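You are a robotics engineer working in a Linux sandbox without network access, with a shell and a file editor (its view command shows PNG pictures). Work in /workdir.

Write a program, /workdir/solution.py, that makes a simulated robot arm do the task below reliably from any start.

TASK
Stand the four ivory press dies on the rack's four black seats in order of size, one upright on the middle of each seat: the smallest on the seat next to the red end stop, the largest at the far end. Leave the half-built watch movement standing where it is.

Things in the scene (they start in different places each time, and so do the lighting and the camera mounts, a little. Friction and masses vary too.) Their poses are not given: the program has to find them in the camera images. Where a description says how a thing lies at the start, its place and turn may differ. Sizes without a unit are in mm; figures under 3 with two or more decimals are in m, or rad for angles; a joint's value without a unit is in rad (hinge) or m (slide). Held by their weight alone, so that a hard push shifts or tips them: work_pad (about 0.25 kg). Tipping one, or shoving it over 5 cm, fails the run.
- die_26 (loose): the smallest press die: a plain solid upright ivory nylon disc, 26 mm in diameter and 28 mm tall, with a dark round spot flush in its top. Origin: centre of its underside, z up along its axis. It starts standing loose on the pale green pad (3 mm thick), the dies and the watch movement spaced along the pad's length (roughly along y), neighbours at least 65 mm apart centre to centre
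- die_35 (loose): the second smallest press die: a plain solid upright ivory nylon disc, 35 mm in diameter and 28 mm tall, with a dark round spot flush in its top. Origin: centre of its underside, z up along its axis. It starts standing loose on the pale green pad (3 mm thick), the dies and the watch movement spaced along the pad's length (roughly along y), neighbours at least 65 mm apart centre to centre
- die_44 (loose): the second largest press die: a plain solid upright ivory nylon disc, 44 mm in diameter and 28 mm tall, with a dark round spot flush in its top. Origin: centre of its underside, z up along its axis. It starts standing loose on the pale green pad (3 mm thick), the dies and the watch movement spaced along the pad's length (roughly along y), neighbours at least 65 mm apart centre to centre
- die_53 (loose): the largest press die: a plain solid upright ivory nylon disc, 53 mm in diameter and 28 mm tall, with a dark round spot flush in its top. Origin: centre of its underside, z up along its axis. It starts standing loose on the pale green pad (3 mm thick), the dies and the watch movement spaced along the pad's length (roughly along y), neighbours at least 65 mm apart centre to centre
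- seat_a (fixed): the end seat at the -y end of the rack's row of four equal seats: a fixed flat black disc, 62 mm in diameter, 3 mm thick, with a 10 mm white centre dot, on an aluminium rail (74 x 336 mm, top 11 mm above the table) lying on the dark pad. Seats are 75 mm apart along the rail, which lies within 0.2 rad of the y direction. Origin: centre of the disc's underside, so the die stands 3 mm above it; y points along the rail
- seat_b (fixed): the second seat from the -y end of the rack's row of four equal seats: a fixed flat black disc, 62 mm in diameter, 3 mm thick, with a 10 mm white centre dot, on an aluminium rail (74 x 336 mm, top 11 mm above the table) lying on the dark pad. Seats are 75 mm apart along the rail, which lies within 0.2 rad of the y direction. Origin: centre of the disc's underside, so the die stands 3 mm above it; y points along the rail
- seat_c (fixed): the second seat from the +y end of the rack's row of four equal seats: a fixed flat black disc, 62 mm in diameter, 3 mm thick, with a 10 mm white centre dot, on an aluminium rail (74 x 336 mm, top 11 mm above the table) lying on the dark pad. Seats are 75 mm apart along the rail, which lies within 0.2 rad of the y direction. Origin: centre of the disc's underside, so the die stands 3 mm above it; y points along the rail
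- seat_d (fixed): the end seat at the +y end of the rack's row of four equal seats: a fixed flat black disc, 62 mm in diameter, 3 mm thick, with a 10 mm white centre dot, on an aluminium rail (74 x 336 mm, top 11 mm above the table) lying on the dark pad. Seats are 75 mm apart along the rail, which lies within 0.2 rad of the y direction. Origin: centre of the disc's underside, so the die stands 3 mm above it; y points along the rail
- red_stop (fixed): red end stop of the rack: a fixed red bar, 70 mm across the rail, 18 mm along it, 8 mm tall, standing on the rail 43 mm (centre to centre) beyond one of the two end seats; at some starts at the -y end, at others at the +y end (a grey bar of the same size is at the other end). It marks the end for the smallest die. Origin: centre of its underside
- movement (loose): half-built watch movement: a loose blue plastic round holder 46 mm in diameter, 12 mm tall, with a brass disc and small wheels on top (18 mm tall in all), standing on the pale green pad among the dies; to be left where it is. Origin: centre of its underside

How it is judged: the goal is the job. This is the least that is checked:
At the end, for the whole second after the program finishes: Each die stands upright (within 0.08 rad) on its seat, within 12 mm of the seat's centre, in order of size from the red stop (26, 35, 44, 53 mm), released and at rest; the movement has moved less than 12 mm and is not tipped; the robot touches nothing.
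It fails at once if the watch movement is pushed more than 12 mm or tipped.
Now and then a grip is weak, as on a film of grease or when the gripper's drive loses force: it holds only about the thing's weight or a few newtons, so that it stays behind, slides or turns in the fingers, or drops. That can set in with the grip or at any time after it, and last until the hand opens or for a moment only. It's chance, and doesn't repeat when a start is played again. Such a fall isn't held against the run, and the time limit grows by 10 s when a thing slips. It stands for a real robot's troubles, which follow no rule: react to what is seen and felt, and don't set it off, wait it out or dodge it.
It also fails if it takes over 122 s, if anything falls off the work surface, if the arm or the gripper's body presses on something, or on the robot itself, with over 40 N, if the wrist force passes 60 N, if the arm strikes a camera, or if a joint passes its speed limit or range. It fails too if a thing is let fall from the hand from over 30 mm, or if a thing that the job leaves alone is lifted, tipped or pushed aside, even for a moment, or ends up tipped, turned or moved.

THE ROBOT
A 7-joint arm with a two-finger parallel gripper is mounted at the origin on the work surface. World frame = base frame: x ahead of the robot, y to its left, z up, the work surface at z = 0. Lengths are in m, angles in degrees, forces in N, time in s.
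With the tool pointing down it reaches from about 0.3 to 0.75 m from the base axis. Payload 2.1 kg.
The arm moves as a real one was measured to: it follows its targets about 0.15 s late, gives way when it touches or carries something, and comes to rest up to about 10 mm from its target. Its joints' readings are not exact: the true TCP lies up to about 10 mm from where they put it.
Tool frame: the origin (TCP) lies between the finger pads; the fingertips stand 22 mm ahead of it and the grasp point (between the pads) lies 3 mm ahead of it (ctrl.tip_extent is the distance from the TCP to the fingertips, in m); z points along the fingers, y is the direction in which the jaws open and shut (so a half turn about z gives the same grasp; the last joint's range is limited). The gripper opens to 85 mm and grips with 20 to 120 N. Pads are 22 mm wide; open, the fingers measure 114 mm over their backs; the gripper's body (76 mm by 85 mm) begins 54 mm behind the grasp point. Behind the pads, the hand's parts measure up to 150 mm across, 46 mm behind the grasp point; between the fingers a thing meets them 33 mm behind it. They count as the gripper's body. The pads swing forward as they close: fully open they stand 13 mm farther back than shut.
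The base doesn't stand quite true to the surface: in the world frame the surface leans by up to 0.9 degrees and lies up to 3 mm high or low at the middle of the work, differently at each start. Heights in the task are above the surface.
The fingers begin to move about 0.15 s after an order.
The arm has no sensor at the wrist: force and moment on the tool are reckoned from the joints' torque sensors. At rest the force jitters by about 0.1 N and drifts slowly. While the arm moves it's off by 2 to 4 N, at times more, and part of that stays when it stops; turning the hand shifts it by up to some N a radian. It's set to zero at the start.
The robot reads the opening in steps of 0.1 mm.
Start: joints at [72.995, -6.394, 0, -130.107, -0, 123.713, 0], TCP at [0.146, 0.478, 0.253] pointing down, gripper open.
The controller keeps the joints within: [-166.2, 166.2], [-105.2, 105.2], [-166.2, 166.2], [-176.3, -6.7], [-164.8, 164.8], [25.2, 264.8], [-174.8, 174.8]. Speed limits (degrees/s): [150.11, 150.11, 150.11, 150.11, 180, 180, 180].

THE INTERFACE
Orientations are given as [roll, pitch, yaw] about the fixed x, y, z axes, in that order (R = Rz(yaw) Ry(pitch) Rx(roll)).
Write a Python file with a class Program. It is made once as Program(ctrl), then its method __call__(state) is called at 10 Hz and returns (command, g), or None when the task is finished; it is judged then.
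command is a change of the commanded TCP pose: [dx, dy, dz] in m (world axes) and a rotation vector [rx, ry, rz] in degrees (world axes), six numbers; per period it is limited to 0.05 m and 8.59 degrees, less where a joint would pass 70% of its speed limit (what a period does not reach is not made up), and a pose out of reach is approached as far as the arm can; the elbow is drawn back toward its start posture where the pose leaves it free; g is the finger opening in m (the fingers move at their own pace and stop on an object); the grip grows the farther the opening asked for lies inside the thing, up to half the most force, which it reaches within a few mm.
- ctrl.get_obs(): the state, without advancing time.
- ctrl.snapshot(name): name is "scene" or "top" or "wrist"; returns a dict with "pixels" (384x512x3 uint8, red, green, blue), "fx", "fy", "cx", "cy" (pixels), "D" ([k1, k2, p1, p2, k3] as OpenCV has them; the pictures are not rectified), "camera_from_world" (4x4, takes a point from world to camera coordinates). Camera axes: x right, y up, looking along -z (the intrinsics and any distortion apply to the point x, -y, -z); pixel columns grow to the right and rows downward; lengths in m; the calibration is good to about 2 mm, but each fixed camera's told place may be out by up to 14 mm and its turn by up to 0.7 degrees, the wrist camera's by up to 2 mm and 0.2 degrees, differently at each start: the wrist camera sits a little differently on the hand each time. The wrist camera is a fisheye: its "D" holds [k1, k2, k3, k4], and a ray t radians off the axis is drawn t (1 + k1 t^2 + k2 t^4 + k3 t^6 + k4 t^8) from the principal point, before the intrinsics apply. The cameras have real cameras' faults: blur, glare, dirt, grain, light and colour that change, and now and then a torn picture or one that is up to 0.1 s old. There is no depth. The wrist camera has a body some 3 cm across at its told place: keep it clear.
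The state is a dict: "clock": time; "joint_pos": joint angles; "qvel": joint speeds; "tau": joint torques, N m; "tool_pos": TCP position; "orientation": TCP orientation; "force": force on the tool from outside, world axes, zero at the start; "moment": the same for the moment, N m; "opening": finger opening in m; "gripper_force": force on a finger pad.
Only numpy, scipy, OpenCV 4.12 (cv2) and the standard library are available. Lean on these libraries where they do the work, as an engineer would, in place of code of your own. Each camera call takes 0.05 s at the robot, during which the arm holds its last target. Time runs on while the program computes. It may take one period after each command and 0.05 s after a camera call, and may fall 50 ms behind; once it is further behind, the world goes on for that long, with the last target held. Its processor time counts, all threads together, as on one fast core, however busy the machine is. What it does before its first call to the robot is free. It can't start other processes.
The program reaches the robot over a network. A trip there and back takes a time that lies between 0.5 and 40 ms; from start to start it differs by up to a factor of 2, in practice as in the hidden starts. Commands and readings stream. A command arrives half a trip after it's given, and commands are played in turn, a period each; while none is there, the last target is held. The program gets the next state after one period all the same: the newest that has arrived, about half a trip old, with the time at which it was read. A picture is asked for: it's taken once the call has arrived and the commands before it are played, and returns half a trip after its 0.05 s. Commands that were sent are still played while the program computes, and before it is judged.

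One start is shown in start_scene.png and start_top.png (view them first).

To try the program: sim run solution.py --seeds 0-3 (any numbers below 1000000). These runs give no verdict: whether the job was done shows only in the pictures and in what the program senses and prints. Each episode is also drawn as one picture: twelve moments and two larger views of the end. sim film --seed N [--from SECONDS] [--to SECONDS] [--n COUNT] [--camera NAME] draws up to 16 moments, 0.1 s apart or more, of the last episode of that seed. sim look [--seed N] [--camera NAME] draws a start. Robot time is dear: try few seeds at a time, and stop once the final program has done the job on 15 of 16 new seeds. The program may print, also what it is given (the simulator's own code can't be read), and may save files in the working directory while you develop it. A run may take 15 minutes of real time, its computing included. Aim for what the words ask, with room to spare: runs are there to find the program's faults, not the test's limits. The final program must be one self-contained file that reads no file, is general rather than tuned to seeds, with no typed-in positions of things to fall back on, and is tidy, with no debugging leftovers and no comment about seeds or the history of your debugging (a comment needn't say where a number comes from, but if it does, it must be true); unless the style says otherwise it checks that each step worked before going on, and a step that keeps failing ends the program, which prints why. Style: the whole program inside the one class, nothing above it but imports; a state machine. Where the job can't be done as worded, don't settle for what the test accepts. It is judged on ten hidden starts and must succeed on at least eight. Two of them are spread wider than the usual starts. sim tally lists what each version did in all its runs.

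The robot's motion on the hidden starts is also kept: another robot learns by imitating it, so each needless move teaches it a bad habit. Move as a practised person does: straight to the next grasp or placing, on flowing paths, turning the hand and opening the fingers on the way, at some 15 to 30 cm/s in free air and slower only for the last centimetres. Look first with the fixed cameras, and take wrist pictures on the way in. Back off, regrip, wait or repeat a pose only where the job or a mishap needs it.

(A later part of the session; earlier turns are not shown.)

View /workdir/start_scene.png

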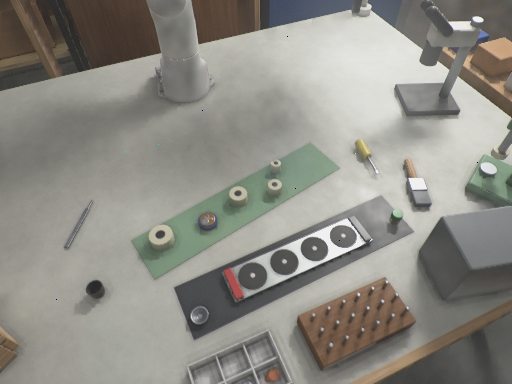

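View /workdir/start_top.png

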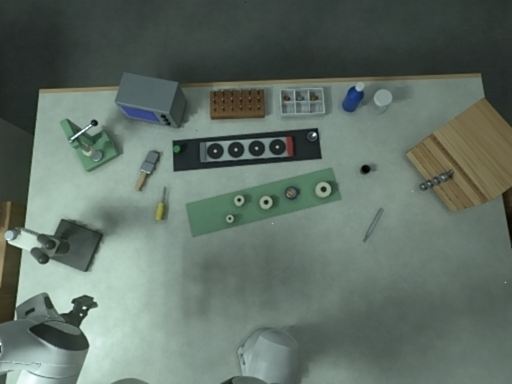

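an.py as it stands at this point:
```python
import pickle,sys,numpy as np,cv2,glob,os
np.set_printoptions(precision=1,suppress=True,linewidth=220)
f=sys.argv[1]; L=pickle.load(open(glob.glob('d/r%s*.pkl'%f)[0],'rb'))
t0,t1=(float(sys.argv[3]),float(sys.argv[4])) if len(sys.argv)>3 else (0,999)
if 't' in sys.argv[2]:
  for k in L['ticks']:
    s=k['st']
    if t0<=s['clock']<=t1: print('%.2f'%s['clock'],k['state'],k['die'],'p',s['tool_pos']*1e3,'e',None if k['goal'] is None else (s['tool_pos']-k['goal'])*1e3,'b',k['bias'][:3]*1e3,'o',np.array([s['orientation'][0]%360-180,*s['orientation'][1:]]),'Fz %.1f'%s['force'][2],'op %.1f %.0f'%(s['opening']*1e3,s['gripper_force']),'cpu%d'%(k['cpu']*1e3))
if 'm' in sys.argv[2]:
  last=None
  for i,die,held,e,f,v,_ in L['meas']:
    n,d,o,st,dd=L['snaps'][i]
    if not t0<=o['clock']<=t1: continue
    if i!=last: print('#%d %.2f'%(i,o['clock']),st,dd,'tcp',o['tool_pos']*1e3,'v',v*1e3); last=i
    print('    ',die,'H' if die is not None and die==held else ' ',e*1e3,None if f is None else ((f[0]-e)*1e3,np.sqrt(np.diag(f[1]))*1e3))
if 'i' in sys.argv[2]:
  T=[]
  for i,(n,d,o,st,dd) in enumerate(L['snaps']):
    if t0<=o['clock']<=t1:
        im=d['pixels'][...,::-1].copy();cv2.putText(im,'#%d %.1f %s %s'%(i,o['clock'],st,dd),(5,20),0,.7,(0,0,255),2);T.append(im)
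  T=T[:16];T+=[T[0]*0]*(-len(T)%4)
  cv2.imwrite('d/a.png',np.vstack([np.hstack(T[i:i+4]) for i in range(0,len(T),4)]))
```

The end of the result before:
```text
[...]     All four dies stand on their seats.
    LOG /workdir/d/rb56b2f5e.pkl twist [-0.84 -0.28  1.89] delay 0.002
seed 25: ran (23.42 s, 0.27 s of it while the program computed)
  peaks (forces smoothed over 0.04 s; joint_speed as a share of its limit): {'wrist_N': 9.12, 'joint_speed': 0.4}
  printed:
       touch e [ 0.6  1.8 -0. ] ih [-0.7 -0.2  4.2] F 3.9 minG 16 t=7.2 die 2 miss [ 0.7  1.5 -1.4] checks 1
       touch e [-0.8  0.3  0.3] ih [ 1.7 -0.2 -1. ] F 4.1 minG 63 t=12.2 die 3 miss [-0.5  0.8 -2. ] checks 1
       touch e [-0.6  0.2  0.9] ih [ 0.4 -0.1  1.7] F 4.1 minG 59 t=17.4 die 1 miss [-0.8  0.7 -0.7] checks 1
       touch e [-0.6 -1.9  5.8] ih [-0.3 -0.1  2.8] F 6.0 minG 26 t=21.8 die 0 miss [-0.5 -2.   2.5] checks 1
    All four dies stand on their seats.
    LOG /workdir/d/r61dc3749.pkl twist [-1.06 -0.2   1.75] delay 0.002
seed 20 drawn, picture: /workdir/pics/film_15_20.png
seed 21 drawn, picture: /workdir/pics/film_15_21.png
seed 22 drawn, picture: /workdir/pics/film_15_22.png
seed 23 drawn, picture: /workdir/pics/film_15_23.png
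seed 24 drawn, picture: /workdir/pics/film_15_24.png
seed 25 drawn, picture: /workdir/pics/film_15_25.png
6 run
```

```bash
cd /workdir; export OMP_NUM_THREADS=1; echo 17cb c7cf 8151 b6ae b56b 61dc | xargs -n1 -P4 python3 ba.py; python3 an.py b56b t 12 24; python3 an.py 61dc t 19 22;  python3 an.py b6ae t 5 7
```

View /workdir/pics/film_15_24.png

```text
8151 res 0.29 miss [2.2 2.8 2.1 2.4] miss_y [-1.1  1.2 -1.8 -2.1] tip height [11.7  9.8  8.9 10. ]
b6ae res 0.35 miss [2.6 2.3 2.7 2.1] miss_y [-1.6 -1.1  1.5  1.1] tip height [9.  7.9 7.  9.8]
c7cf res 0.31 miss [2.1 2.  2.  0.5] miss_y [1.7 1.6 1.7 0.5] tip height [11.5 10.8 13.1  7.3]
17cb res 0.33 miss [2.3 2.7 3.3 1.9] miss_y [ 1.9 -2.2  2.1 -0.9] tip height [13.8 13.2 13.  14. ]
b56b res 0.37 miss [1.8 2.3 2.5 2.1] miss_y [-1.4 -0.3  1.1 -0.2] tip height [14.9 13.5 11.1 11. ]
61dc res 0.28 miss [1.8 0.7 2.2 0.7] miss_y [-1.8  0.5  2.   0.7] tip height [11.5  9.4 10.  10.5]
12.02 reach 0 p [434.2 -54.6  49.6] e [-135.1  173.6   10.1] b [-0.4  1.3  0.2] o [ 0.4  0.  77.4] Fz -1.7 op 61.0 0 cpu1
12.12 reach 0 p [435.  -54.2  58.8] e [-134.3  174.    19.3] b [-0.5  1.5 -1.3] o [ 0.7 -0.  77.7] Fz -2.5 op 61.0 0 cpu5
12.28 reach 0 p [443.  -60.4  83.3] e [-125.7  167.5   43.8] b [-0.2  1.8 -1.3] o [ 0.5 -0.2 77.6] Fz -0.1 op 61.0 0 cpu48
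12.38 reach 0 p [447.2 -67.2  91.8] e [-121.5  160.7   52.3] b [-0.1  1.8 -1. ] o [ 0.3 -0.2 77.6] Fz -0.5 op 61.0 0 cpu1
12.48 reach 0 p [456.3 -80.   98.7] e [-112.4  148.    59.2] b [-0.1  2.  -0.7] o [ 0.  -0.2 77.7] Fz -1.1 op 61.0 0 cpu1
12.58 reach 0 p [470.2 -99.4 105.4] e [-98.5 128.5  65.8] b [-0.2  2.  -0.3] o [-0.5 -0.1 77.7] Fz 0.8 op 57.5 0 cpu4
12.75 reach 0 p [ 496.9 -136.6  108. ] e [-71.8  92.8  68.2] b [-0.2  2.   0.1] o [-0.7  0.2 77.7] Fz -1.3 op 51.9 0 cpu51
12.85 reach 0 p [ 509.3 -151.5  104. ] e [-59.4  77.9  64.2] b [-0.1  1.9  0.3] o [-0.4  0.3 77.8] Fz -1.5 op 51.9 0 cpu1
12.95 reach 0 p [ 524.7 -169.3  102.3] e [-44.   60.1  62.5] b [-0.1  1.9  0.5] o [-0.5  0.3 77.8] Fz -1.0 op 51.9 0 cpu4
13.11 reach 0 p [ 547.  -201.6  100. ] e [-22.4  28.8  61.6] b [-0.1  2.   0.8] o [-0.5  0.3 77.7] Fz 0.8 op 51.9 0 cpu41
13.21 reach 0 p [ 555.3 -214.4   95. ] e [-14.   16.   56.6] b [0.  1.6 1. ] o [-0.2  0.3 77.7] Fz 0.8 op 51.9 0 cpu3
13.38 reach 0 p [ 567.5 -229.6   81.2] e [-2.4  1.4 43.9] b [0.  1.4 1.3] o [-0.2  0.2 77.7] Fz 0.8 op 51.9 0 cpu37
13.47 reach 0 p [ 569.9 -232.4   71.2] e [ 0.  -1.4 34. ] b [0.2 1.  1. ] o [ 0.2  0.1 77.8] Fz -0.2 op 51.9 0 cpu1
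13.57 reach 0 p [ 570.4 -232.2   60.3] e [ 0.5 -1.2 23.1] b [0.4 0.8 0.6] o [ 0.3 -0.  77.8] Fz -0.9 op 51.9 0 cpu1
13.68 reach 0 p [ 570.2 -231.5   50.9] e [ 0.3 -0.5 13.6] b [ 0.4  0.7 -0.2] o [ 0.3 -0.  77.8] Fz -0.1 op 51.9 0 cpu1
13.78 reach 0 p [ 570.2 -231.1   44.6] e [ 0.3 -0.1  7.4] b [ 0.5  0.7 -1.1] o [ 0.3 -0.  77.9] Fz 0.7 op 51.9 0 cpu1
13.88 grip 0 p [ 570.2 -231.    41.1] e [ 0.3 -0.   3.9] b [ 0.6  0.7 -1.5] o [ 0.2 -0.  77.9] Fz 2.3 op 51.9 0 cpu1
13.97 grip 0 p [ 570.2 -231.    39.1] e [ 0.3 -0.   1.9] b [ 0.6  0.7 -1.5] o [ 0.2 -0.  77.9] Fz 1.9 op 51.9 0 cpu1
14.07 grip 0 p [ 569.8 -230.9   38. ] e [-0.1  0.1  0.8] b [ 0.6  0.7 -1.4] o [ 0.2 -0.1 77.8] Fz 0.9 op 48.5 0 cpu1
14.18 grip 0 p [ 569.8 -230.9   38. ] e [-0.1  0.1  0.7] b [ 0.5  0.7 -1.2] o [ 0.2 -0.1 77.8] Fz 1.1 op 33.8 0 cpu1
14.28 carry 0 p [ 570.1 -231.    38.5] e [ 138.6 -100.3   -6.7] b [ 0.7  0.7 -0.8] o [ 0.2 -0.1 77.8] Fz 0.5 op 22.5 59 cpu2
14.38 carry 0 p [ 569.9 -230.7   38.3] e [ 138.3 -100.    -6.9] b [ 0.6  0.8 -0.6] o [ 0.2 -0.1 77.8] Fz 1.5 op 22.5 60 cpu1
14.47 carry 0 p [ 570.  -230.7   38.5] e [ 138.4 -100.1   -6.7] b [ 0.6  0.9 -0.9] o [ 0.2 -0.1 77.8] Fz -0.6 op 22.5 59 cpu1
14.57 carry 0 p [ 570.4 -231.2   41.9] e [ 138.8 -100.6   -3.3] b [ 0.7  0.8 -1.8] o [ 0.2  0.1 77.8] Fz -3.7 op 22.5 59 cpu1
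14.68 carry 0 p [ 570.5 -231.5   52.6] e [ 138.9 -100.8    7.4] b [ 0.9  0.7 -2.7] o [ 0.3  0.3 77.7] Fz -3.8 op 22.5 59 cpu1
14.78 carry 0 p [ 568.5 -230.5   68.2] e [136.9 -99.9  23. ] b [ 1.2  0.4 -3. ] o [ 0.3  0.4 77.6] Fz -1.7 op 22.5 59 cpu1
14.88 carry 0 p [ 561.9 -226.8   81.4] e [130.3 -96.2  36.2] b [ 1.4  0.1 -2.9] o [ 0.1  0.4 77.4] Fz 0.8 op 22.5 59 cpu4
15.04 carry 0 p [ 531.9 -208.1   89.6] e [100.  -77.5  43.6] b [ 1.5 -0.2 -3. ] o [ 1.   0.3 77.2] Fz -1.8 op 22.5 59 cpu23
15.14 carry 0 p [ 514.4 -195.7   90.4] e [ 82.6 -65.1  44.3] b [ 1.4 -0.3 -3.2] o [ 1.1  0.4 77.1] Fz 0.5 op 22.5 59 cpu2
15.24 carry 0 p [ 494.  -180.    88.2] e [ 62.1 -49.4  42.1] b [ 1.3 -0.4 -3.4] o [ 1.2  0.3 77.2] Fz -0.1 op 22.5 59 cpu5
15.40 carry 0 p [ 464.  -154.8   86. ] e [ 31.8 -24.1  40.2] b [ 1.3 -0.4 -3.8] o [ 1.   0.2 77.3] Fz -1.5 op 22.5 59 cpu37
15.50 carry 0 p [ 451.9 -145.8   86.5] e [ 19.7 -15.1  40.7] b [ 0.8 -0.1 -4.1] o [ 0.6  0.2 77.3] Fz -0.5 op 22.5 59 cpu2
15.60 carry 0 p [ 441.4 -138.6   84.6] e [ 9.2 -7.8 38.8] b [ 0.4  0.  -4.1] o [ 0.3  0.1 77.3] Fz 0.5 op 22.5 59 cpu4
15.77 carry 0 p [ 430.5 -130.    75.4] e [-2.1  0.8 31.9] b [ 0.   0.3 -3.9] o [-0.1  0.1 77.4] Fz -0.8 op 22.5 59 cpu35
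15.87 carry 0 p [ 428.8 -128.9   71.8] e [-3.8  1.9 28.3] b [-0.6  0.6 -3.6] o [-0.4  0.1 77.5] Fz -0.0 op 22.5 59 cpu1
15.97 carry 0 p [ 429.5 -129.3   66.9] e [-3.1  1.6 23.4] b [-1.   0.9 -2.4] o [-0.6  0.1 77.4] Fz 1.0 op 22.5 59 cpu1
16.07 carry 0 p [ 430.1 -129.7   59.7] e [-2.5  1.2 16.2] b [-1.5  1.1 -1.5] o [-0.6  0.1 77.3] Fz 0.1 op 22.5 59 cpu2
16.17 carry 0 p [ 431.  -130.2   52.6] e [-1.6  0.6  9.1] b [-1.7  1.1 -1. ] o [-0.4  0.1 77.3] Fz -0.4 op 22.5 59 cpu1
16.27 release 0 p [ 432.3 -131.    47.7] e [-0.3 -0.2  4.2] b [-1.7  1.  -0.7] o [-0.3  0.2 77.3] Fz 5.9 op 22.5 60 cpu2
16.37 release 0 p [ 433.9 -131.8   47.9] e [ 1.3 -0.9  4.4] b [-1.2  0.7  0.4] o [-0.4  0.2 77.3] Fz 3.5 op 22.5 60 cpu1
16.47 reach 2 p [ 433.9 -131.8   47.9] e [-175.1   10.5   12. ] b [-0.9  0.6  0.8] o [-0.4  0.2 77.3] Fz -2.6 op 26.0 0 cpu2
16.57 reach 2 p [ 433.8 -131.7   47.8] e [-175.2   10.5   12. ] b [-0.7  0.4  0.5] o [-0.4  0.2 77.3] Fz -1.6 op 40.7 0 cpu1
16.67 reach 2 p [ 433.1 -131.5   47.7] e [-175.8   10.7   11.9] b [-0.7  0.3  0. ] o [-0.2  0.2 77.3] Fz -1.4 op 51.8 0 cpu2
16.77 reach 2 p [ 431.7 -130.9   50.3] e [-177.3   11.3   14.5] b [-0.9  0.3 -1.3] o [ 0.3  0.1 77.3] Fz -1.4 op 51.9 0 cpu2
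16.87 reach 2 p [ 433.1 -130.9   60.2] e [-175.9   11.4   24.3] b [-0.9  0.3 -2.5] o [ 0.5  0.  77.3] Fz -2.8 op 51.9 0 cpu5
17.03 reach 2 p [ 443.9 -131.2   83.6] e [-165.1   11.1   47.8] b [-0.7  0.4 -2.2] o [ 0.3 -0.1 77.5] Fz -0.1 op 51.9 0 cpu24
17.13 reach 2 p [ 451.1 -131.1   91.3] e [-157.9   11.1   55.5] b [-0.6  0.4 -1.7] o [ 0.2 -0.2 77.7] Fz -2.6 op 51.9 0 cpu4
17.29 reach 2 p [ 481.4 -132.8  103.8] e [-126.9    9.2   68.1] b [-0.8  0.5 -1.2] o [-0.6 -0.2 77.7] Fz 1.6 op 51.9 0 cpu41
17.39 reach 2 p [ 502.5 -134.3  106.1] e [-105.8    7.6   70.5] b [-0.7  0.5 -0.7] o [-0.7 -0.2 77.7] Fz 0.0 op 55.5 0 cpu1
17.49 reach 2 p [ 528.3 -136.1  105.7] e [-80.    5.8  70.1] b [-0.7  0.5 -0.1] o [-0.9 -0.3 77.6] Fz 0.9 op 69.1 0 cpu4
17.66 reach 2 p [ 569.3 -138.1   98.9] e [-39.1   4.   63. ] b [-0.7  0.6  0.3] o [-0.8 -0.4 77.7] Fz 0.1 op 70.0 0 cpu40
17.76 reach 2 p [ 583.8 -139.2   91.9] e [-24.6   2.9  55.9] b [-0.3  0.7  0.5] o [-0.4 -0.4 77.7] Fz -0.8 op 70.0 0 cpu6
17.93 reach 2 p [ 605.  -141.3   80.4] e [-3.5  0.2 45.3] b [-0.2  0.7  0.7] o [-0.4 -0.4 77.7] Fz 0.4 op 70.0 0 cpu28
18.02 reach 2 p [ 609.9 -142.    71.9] e [ 1.4 -0.5 36.8] b [0.3 0.7 0.6] o [-0.1 -0.3 77.7] Fz 0.7 op 70.0 0 cpu1
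18.12 reach 2 p [ 609.7 -142.    61.4] e [ 1.2 -0.5 26.3] b [0.5 0.7 0.4] o [ 0.2 -0.3 77.7] Fz 0.3 op 70.0 0 cpu1
18.23 reach 2 p [ 609.1 -141.9   51.5] e [ 0.6 -0.4 16.4] b [ 0.5  0.6 -0.2] o [ 0.3 -0.3 77.7] Fz -1.1 op 70.0 0 cpu1
18.32 reach 2 p [ 609.  -142.    44.4] e [ 0.5 -0.5  9.3] b [ 0.6  0.5 -1. ] o [ 0.2 -0.3 77.7] Fz -0.7 op 70.0 0 cpu1
18.43 grip 2 p [ 608.9 -142.    40.2] e [ 0.4 -0.5  5. ] b [ 0.7  0.4 -1.5] o [ 0.2 -0.3 77.7] Fz -0.4 op 70.0 0 cpu1
18.52 grip 2 p [ 608.9 -142.    37.7] e [ 0.4 -0.5  2.6] b [ 0.8  0.3 -1.6] o [ 0.1 -0.3 77.7] Fz 0.3 op 70.0 0 cpu1
18.62 grip 2 p [ 608.6 -142.    36.2] e [ 0.1 -0.5  1.1] b [ 0.8  0.2 -1.5] o [ 0.2 -0.3 77.7] Fz -0.2 op 66.5 0 cpu0
18.73 grip 2 p [ 608.5 -141.9   35.9] e [-0.  -0.4  0.8] b [ 0.8  0.1 -1.2] o [ 0.2 -0.3 77.7] Fz 0.6 op 52.1 0 cpu1
18.82 carry 2 p [ 609.  -142.    36.9] e [ 172.4 -160.8   -3.9] b [ 0.9  0.  -0.8] o [ 0.1 -0.3 77.7] Fz 0.2 op 40.9 61 cpu2
18.93 carry 2 p [ 608.5 -141.8   36.7] e [ 171.9 -160.6   -4.1] b [ 0.9 -0.  -0.5] o [ 0.2 -0.3 77.7] Fz -0.3 op 40.9 61 cpu2
19.02 carry 2 p [ 608.2 -141.7   36.5] e [ 171.6 -160.4   -4.2] b [ 0.8 -0.  -0.8] o [ 0.2 -0.3 77.7] Fz -1.0 op 40.9 61 cpu2
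19.12 carry 2 p [ 608.7 -141.6   39.6] e [ 172.1 -160.3   -1.2] b [ 0.9 -0.1 -1.7] o [ 0.1 -0.3 77.7] Fz -1.2 op 40.9 61 cpu1
19.23 carry 2 p [ 609.1 -141.    50. ] e [ 172.5 -159.8    9.2] b [ 1.  -0.1 -2.7] o [ 0.2 -0.3 77.8] Fz -2.5 op 40.9 61 cpu1
19.32 carry 2 p [ 607.8 -138.2   65.1] e [ 171.2 -156.9   24.3] b [ 1.4 -0.1 -2.9] o [ 0.2 -0.4 77.7] Fz -0.8 op 40.9 61 cpu1
19.43 carry 2 p [ 602.3 -131.2   77.7] e [ 165.7 -150.    36.9] b [ 1.8 -0.1 -2.9] o [-0.  -0.3 77.5] Fz 0.3 op 40.9 61 cpu2
19.52 carry 2 p [ 588.3 -119.    83.8] e [ 151.7 -137.7   43. ] b [ 2.  -0.1 -2.9] o [ 0.5 -0.2 77.4] Fz -0.4 op 40.9 61 cpu2
19.62 carry 2 p [ 570.  -102.6   85.2] e [ 133.3 -121.3   44.5] b [ 2.1 -0.1 -3. ] o [ 0.9 -0.  77.4] Fz -0.9 op 40.9 61 cpu2
19.73 carry 2 p [550.2 -84.3  84.2] e [ 113.6 -103.    43.4] b [ 2.2 -0.1 -3.2] o [ 1.   0.1 77.5] Fz -0.8 op 40.9 61 cpu5
19.89 carry 2 p [516.  -54.   82.2] e [ 79.2 -72.   41.3] b [ 2.2 -0.  -3.5] o [ 1.   0.3 77.6] Fz -1.5 op 40.9 61 cpu48
19.99 carry 2 p [500.4 -42.   83.3] e [ 63.5 -60.   42.5] b [ 2.   0.1 -3.7] o [ 0.7  0.4 77.5] Fz 0.2 op 40.9 61 cpu4
20.16 carry 2 p [470.9 -15.7  83.1] e [ 33.9 -34.3  42.8] b [ 1.9  0.1 -3.9] o [ 0.7  0.4 77.5] Fz -2.1 op 40.9 61 cpu47
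20.26 carry 2 p [459.3  -5.1  83.7] e [ 22.3 -23.7  43.3] b [ 1.4  0.4 -4.1] o [ 0.4  0.4 77.5] Fz 0.5 op 40.9 61 cpu1
20.36 carry 2 p [449.    4.   81.9] e [ 12.  -14.7  41.6] b [ 1.   0.5 -4.1] o [ 0.2  0.3 77.5] Fz -1.3 op 40.9 61 cpu4
20.52 carry 2 p [436.6  16.9  73.6] e [-0.1 -2.8 34.1] b [ 0.6  0.7 -4. ] o [-0.   0.2 77.5] Fz -1.3 op 40.9 61 cpu48
20.62 carry 2 p [434.   19.2  70.2] e [-2.8 -0.6 30.7] b [-0.1  1.  -3.6] o [-0.4  0.1 77.5] Fz -1.2 op 40.9 61 cpu1
20.73 carry 2 p [433.7  19.6  65.1] e [-3.  -0.1 25.6] b [-0.6  1.1 -2.5] o [-0.6  0.1 77.6] Fz -0.6 op 40.9 61 cpu1
20.82 carry 2 p [433.6  20.1  57.8] e [-3.1  0.4 18.3] b [-1.2  1.2 -1.6] o [-0.6  0.  77.6] Fz -0.4 op 40.9 61 cpu1
20.93 carry 2 p [434.1  20.3  50.6] e [-2.6  0.6 11.1] b [-1.7  1.4 -1.2] o [-0.4 -0.1 77.6] Fz 0.0 op 40.9 61 cpu1
21.02 carry 2 p [436.1  20.   46.3] e [-0.7  0.2  6.8] b [-1.6  1.4 -0.5] o [-0.4 -0.1 77.5] Fz 3.2 op 40.9 61 cpu1
21.12 release 2 p [438.2  19.7  46.3] e [ 1.5 -0.1  6.8] b [-1.1  1.3  1.1] o [-0.5 -0.1 77.4] Fz 6.6 op 40.9 62 cpu1
21.23 release 2 p [438.5  19.6  46.2] e [ 1.8 -0.1  6.7] b [-0.7  1.3  2.6] o [-0.5 -0.1 77.4] Fz 9.9 op 40.9 62 cpu1
21.32 withdraw 2 p [438.3  19.6  46.2] e [  1.6  -0.1 -70.1] b [-0.4  1.3  3.3] o [-0.5 -0.1 77.4] Fz -2.4 op 44.5 0 cpu2
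21.43 withdraw 2 p [437.6  19.6  45.9] e [  0.9  -0.1 -70.4] b [-0.3  1.3  2.7] o [-0.3 -0.1 77.4] Fz -1.9 op 59.0 0 cpu2
21.52 withdraw 2 p [436.9  19.5  45.7] e [  0.2  -0.2 -70.6] b [-0.3  1.2  2.1] o [-0.2 -0.1 77.4] Fz -1.5 op 69.9 0 cpu1
21.62 withdraw 2 p [435.   19.2  47.3] e [ -1.7  -0.5 -68.9] b [-0.6  1.2  1. ] o [ 0.3  0.1 77.6] Fz -1.7 op 70.0 0 cpu5
21.79 withdraw 2 p [435.8  18.2  67.4] e [ -0.9  -1.6 -48.8] b [-0.6  1.  -0.1] o [ 0.8  0.3 77.7] Fz -1.3 op 70.0 0 cpu52
21.89 withdraw 2 p [435.4  17.5  82.9] e [ -1.3  -2.3 -33.4] b [-0.8  0.8 -0.5] o [ 0.9  0.4 77.7] Fz -1.7 op 70.0 0 cpu1
21.99 None 2 p [435.4  16.9  99.3] e [ -1.3  -2.9 -17. ] b [-1.   0.3 -1. ] o [ 0.8  0.4 77.7] Fz -1.2 op 70.0 0 cpu0
19.05 grip 0 p [ 466.9 -169.7   39.5] e [0.7 0.7 0.3] b [-1.4  2.  -1.6] o [ 0.  -0.2 87.5] Fz 2.1 op 32.5 0 cpu1
19.15 carry 0 p [ 467.6 -169.9   40.2] e [-185.8   59.2   -9.2] b [-1.   2.1 -1.3] o [-0.1 -0.2 87.5] Fz 2.9 op 22.6 59 cpu2
19.25 carry 0 p [ 467.8 -170.    40.3] e [-185.6   59.2   -9.1] b [-0.6  2.2 -1.1] o [-0.1 -0.2 87.5] Fz 3.1 op 22.6 59 cpu1
19.35 carry 0 p [ 467.8 -170.1   40.5] e [-185.6   59.1   -9. ] b [-0.4  2.2 -1.4] o [-0.1 -0.1 87.6] Fz 2.2 op 22.6 59 cpu1
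19.45 carry 0 p [ 467.  -169.8   44. ] e [-186.4   59.4   -5.4] b [-0.3  2.3 -2.2] o [ 0.2 -0.  87.7] Fz 0.2 op 22.6 59 cpu1
19.55 carry 0 p [ 467.9 -169.9   55.4] e [-185.5   59.3    6. ] b [-0.2  2.4 -3. ] o [ 0.5  0.  87.8] Fz -1.0 op 22.6 59 cpu2
19.65 carry 0 p [ 473.1 -171.2   73.1] e [-180.2   57.9   23.7] b [ 0.1  2.4 -3. ] o [ 0.4  0.  87.8] Fz -0.0 op 22.6 59 cpu1
19.75 carry 0 p [ 483.1 -174.2   90.1] e [-170.2   54.9   40.7] b [ 0.3  2.5 -2.6] o [ 0.1  0.  87.8] Fz 1.7 op 22.6 59 cpu2
19.85 carry 0 p [ 497.9 -179.2  102.8] e [-155.4   49.9   53.3] b [ 0.3  2.5 -2.1] o [-0.2  0.1 87.8] Fz 0.9 op 22.6 59 cpu5
20.02 carry 0 p [ 534.2 -192.1  114.2] e [-119.8   37.7   65. ] b [ 0.2  2.5 -1.5] o [-0.7  0.4 87.9] Fz 2.2 op 22.6 59 cpu35
20.12 carry 0 p [ 553.3 -198.7  111.2] e [-100.6   31.1   62. ] b [ 0.3  2.4 -0.9] o [-0.5  0.5 87.9] Fz 2.1 op 22.6 59 cpu1
20.22 carry 0 p [ 577.1 -206.3  108.1] e [-76.8  23.5  58.9] b [ 0.3  2.4 -0.5] o [-0.6  0.6 88.1] Fz 1.6 op 22.6 59 cpu4
20.38 carry 0 p [ 612.2 -217.8  102.8] e [-41.6  11.8  54. ] b [ 0.2  2.3 -0.2] o [-0.5  0.6 88.1] Fz 1.7 op 22.6 59 cpu37
20.48 carry 0 p [ 625.6 -222.6   97.4] e [-28.1   7.1  48.6] b [0.5 2.1 0.1] o [-0.2  0.5 88.2] Fz 3.0 op 22.6 59 cpu1
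20.57 carry 0 p [ 637.5 -226.5   91.8] e [-16.3   3.2  43.1] b [0.4 2.  0.3] o [-0.1  0.5 88.2] Fz 1.5 op 22.9 49 cpu4
20.74 carry 0 p [ 651.4 -230.7   78.1] e [-2.3 -1.4 29.5] b [0.4 1.7 0.4] o [-0.2  0.6 88.3] Fz 1.7 op 23.4 26 cpu24
20.84 carry 0 p [ 653.6 -231.6   69.8] e [-0.1 -2.2 21.2] b [ 0.6  1.4 -0.3] o [ 0.1  0.6 88.3] Fz 2.6 op 22.2 60 cpu1
20.94 carry 0 p [ 652.8 -231.4   61.8] e [-0.9 -2.1 13.3] b [ 0.3  1.1 -0.9] o [ 0.4  0.5 88.3] Fz 1.9 op 22.2 60 cpu2
21.04 carry 0 p [ 652.6 -231.1   55.9] e [-1.2 -1.8  7.4] b [ 0.1  0.8 -1.6] o [ 0.4  0.5 88.2] Fz 2.9 op 22.2 60 cpu1
21.14 release 0 p [ 653.2 -231.3   54.3] e [-0.6 -1.9  5.8] b [ 0.   0.4 -1.4] o [ 0.3  0.5 88.2] Fz 7.9 op 22.2 61 cpu2
21.24 release 0 p [ 653.2 -231.2   54.3] e [-0.5 -1.9  5.7] b [-0.1 -0.  -0.4] o [ 0.3  0.5 88.1] Fz 7.8 op 22.2 61 cpu1
21.34 withdraw 0 p [ 653.3 -231.1   54.3] e [ -0.5  -1.7 -70.1] b [-0.2 -0.4  0.2] o [ 0.3  0.5 88.1] Fz 3.3 op 27.0 0 cpu2
21.44 withdraw 0 p [ 653.5 -230.2   54.2] e [ -0.2  -0.8 -70.2] b [-0.2 -0.5 -0.2] o [ 0.3  0.5 88. ] Fz 2.8 op 41.7 0 cpu1
21.54 withdraw 0 p [ 653.9 -229.6   54.5] e [  0.1  -0.2 -69.8] b [-0.2 -0.5 -0.7] o [ 0.2  0.4 88. ] Fz 0.6 op 51.9 0 cpu1
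21.64 withdraw 0 p [ 654.1 -229.5   59.2] e [  0.4  -0.1 -65.1] b [-0.1 -0.5 -1.3] o [ 0.2  0.4 87.9] Fz -0.9 op 51.9 0 cpu5
21.80 withdraw 0 p [ 653.9 -229.1   83.2] e [  0.2   0.2 -41.1] b [-0.1 -0.4 -1.7] o [ 0.3  0.3 87.8] Fz 0.9 op 51.9 0 cpu14
21.90 withdraw 0 p [ 653.1 -228.7  100. ] e [ -0.6   0.7 -24.4] b [-0.2 -0.4 -1.1] o [ 0.3  0.2 87.7] Fz 1.4 op 51.9 0 cpu1
22.00 None 0 p [ 652.3 -228.3  115.4] e [-1.4  1.  -8.9] b [-0.4 -0.2 -0.4] o [ 0.3  0.1 87.7] Fz 1.1 op 51.9 0 cpu0
5.02 carry 2 p [529.6  41.3 100.2] e [-55.7 133.1  53.9] b [-0.8  1.5 -1.9] o [-0.2  0.1 72.9] Fz -0.2 op 40.7 61 cpu4
5.19 carry 2 p [546.5   0.9  98.2] e [-37.   94.5  49.3] b [-0.8  1.5 -1.8] o [-0.2  0.3 73. ] Fz -0.9 op 40.7 61 cpu70
5.29 carry 2 p [553.6 -14.   97.2] e [-29.9  79.6  48.4] b [-0.8  1.4 -1.7] o [-0.2  0.4 73.2] Fz -0.8 op 40.7 61 cpu4
5.46 carry 2 p [567.6 -49.   97.4] e [-14.9  45.4  45.2] b [-0.8  1.5 -1.5] o [-0.2  0.4 73.1] Fz -0.5 op 40.7 61 cpu63
5.56 carry 2 p [572.4 -65.1  95.9] e [-10.2  29.3  43.6] b [-0.7  1.2 -1.3] o [-0.2  0.4 73.1] Fz -0.2 op 40.7 61 cpu1
5.66 carry 2 p [576.9 -78.7  92.9] e [-5.7 15.6 40.7] b [-0.7  0.9 -1. ] o [-0.3  0.5 73. ] Fz -0.3 op 40.7 61 cpu5
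5.83 carry 2 p [581.3 -94.4  83.3] e [-1.6  0.4 30.7] b [-0.8  0.5 -0.7] o [ 0.1  0.3 73. ] Fz -1.0 op 40.7 61 cpu56
5.93 carry 2 p [582.7 -95.5  77.1] e [-0.1 -0.7 24.6] b [-0.6  0.1 -0.8] o [ 0.2  0.1 73. ] Fz 1.3 op 40.7 61 cpu1
6.03 carry 2 p [583.5 -94.6  69.5] e [ 0.7  0.2 16.9] b [-0.5  0.2 -0.8] o [ 0.2 -0.  73. ] Fz 0.3 op 40.7 61 cpu1
6.13 carry 2 p [583.6 -94.   62.2] e [0.8 0.8 9.6] b [-0.3  0.4 -1.2] o [ 0.1 -0.1 73.1] Fz 0.6 op 40.7 61 cpu1
6.23 carry 2 p [583.7 -93.9  56.8] e [0.9 0.9 4.2] b [-0.1  0.6 -1.8] o [ 0.1 -0.1 73.1] Fz -0.4 op 40.7 61 cpu1
6.33 release 2 p [583.8 -94.   53.6] e [1.  0.8 1. ] b [ 0.1  0.7 -2.1] o [ 0.  -0.2 73. ] Fz 16.8 op 40.7 63 cpu2
6.43 release 2 p [584.1 -94.1  53.6] e [1.3 0.7 1.1] b [ 0.1  0.7 -2.1] o [ 0.  -0.3 73. ] Fz 5.5 op 40.7 61 cpu1
6.53 reach 1 p [584.1 -94.1  53.7] e [111.3 -27.   11.9] b [ 0.1  0.7 -2.1] o [ 0.  -0.3 73. ] Fz 1.3 op 44.3 0 cpu2
6.63 reach 1 p [584.  -94.   53.5] e [111.2 -26.9  11.7] b [ 0.5  1.  -2.1] o [ 0.  -0.3 73. ] Fz 1.3 op 58.9 0 cpu1
6.73 reach 1 p [584.1 -94.6  54.1] e [111.3 -27.5  12.3] b [ 0.7  1.  -2.5] o [-0.  -0.1 73.2] Fz -0.0 op 69.9 0 cpu1
6.83 reach 1 p [584.1 -95.3  59. ] e [111.2 -28.2  17.2] b [ 0.9  0.8 -3.2] o [-0.   0.4 73.2] Fz -2.7 op 70.0 0 cpu4
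7.00 reach 1 p [583.1 -94.5  81.2] e [110.9 -27.6  41.1] b [ 1.1  0.8 -3.5] o [ 0.1  0.7 73.1] Fz -1.0 op 70.0 0 cpu48
```

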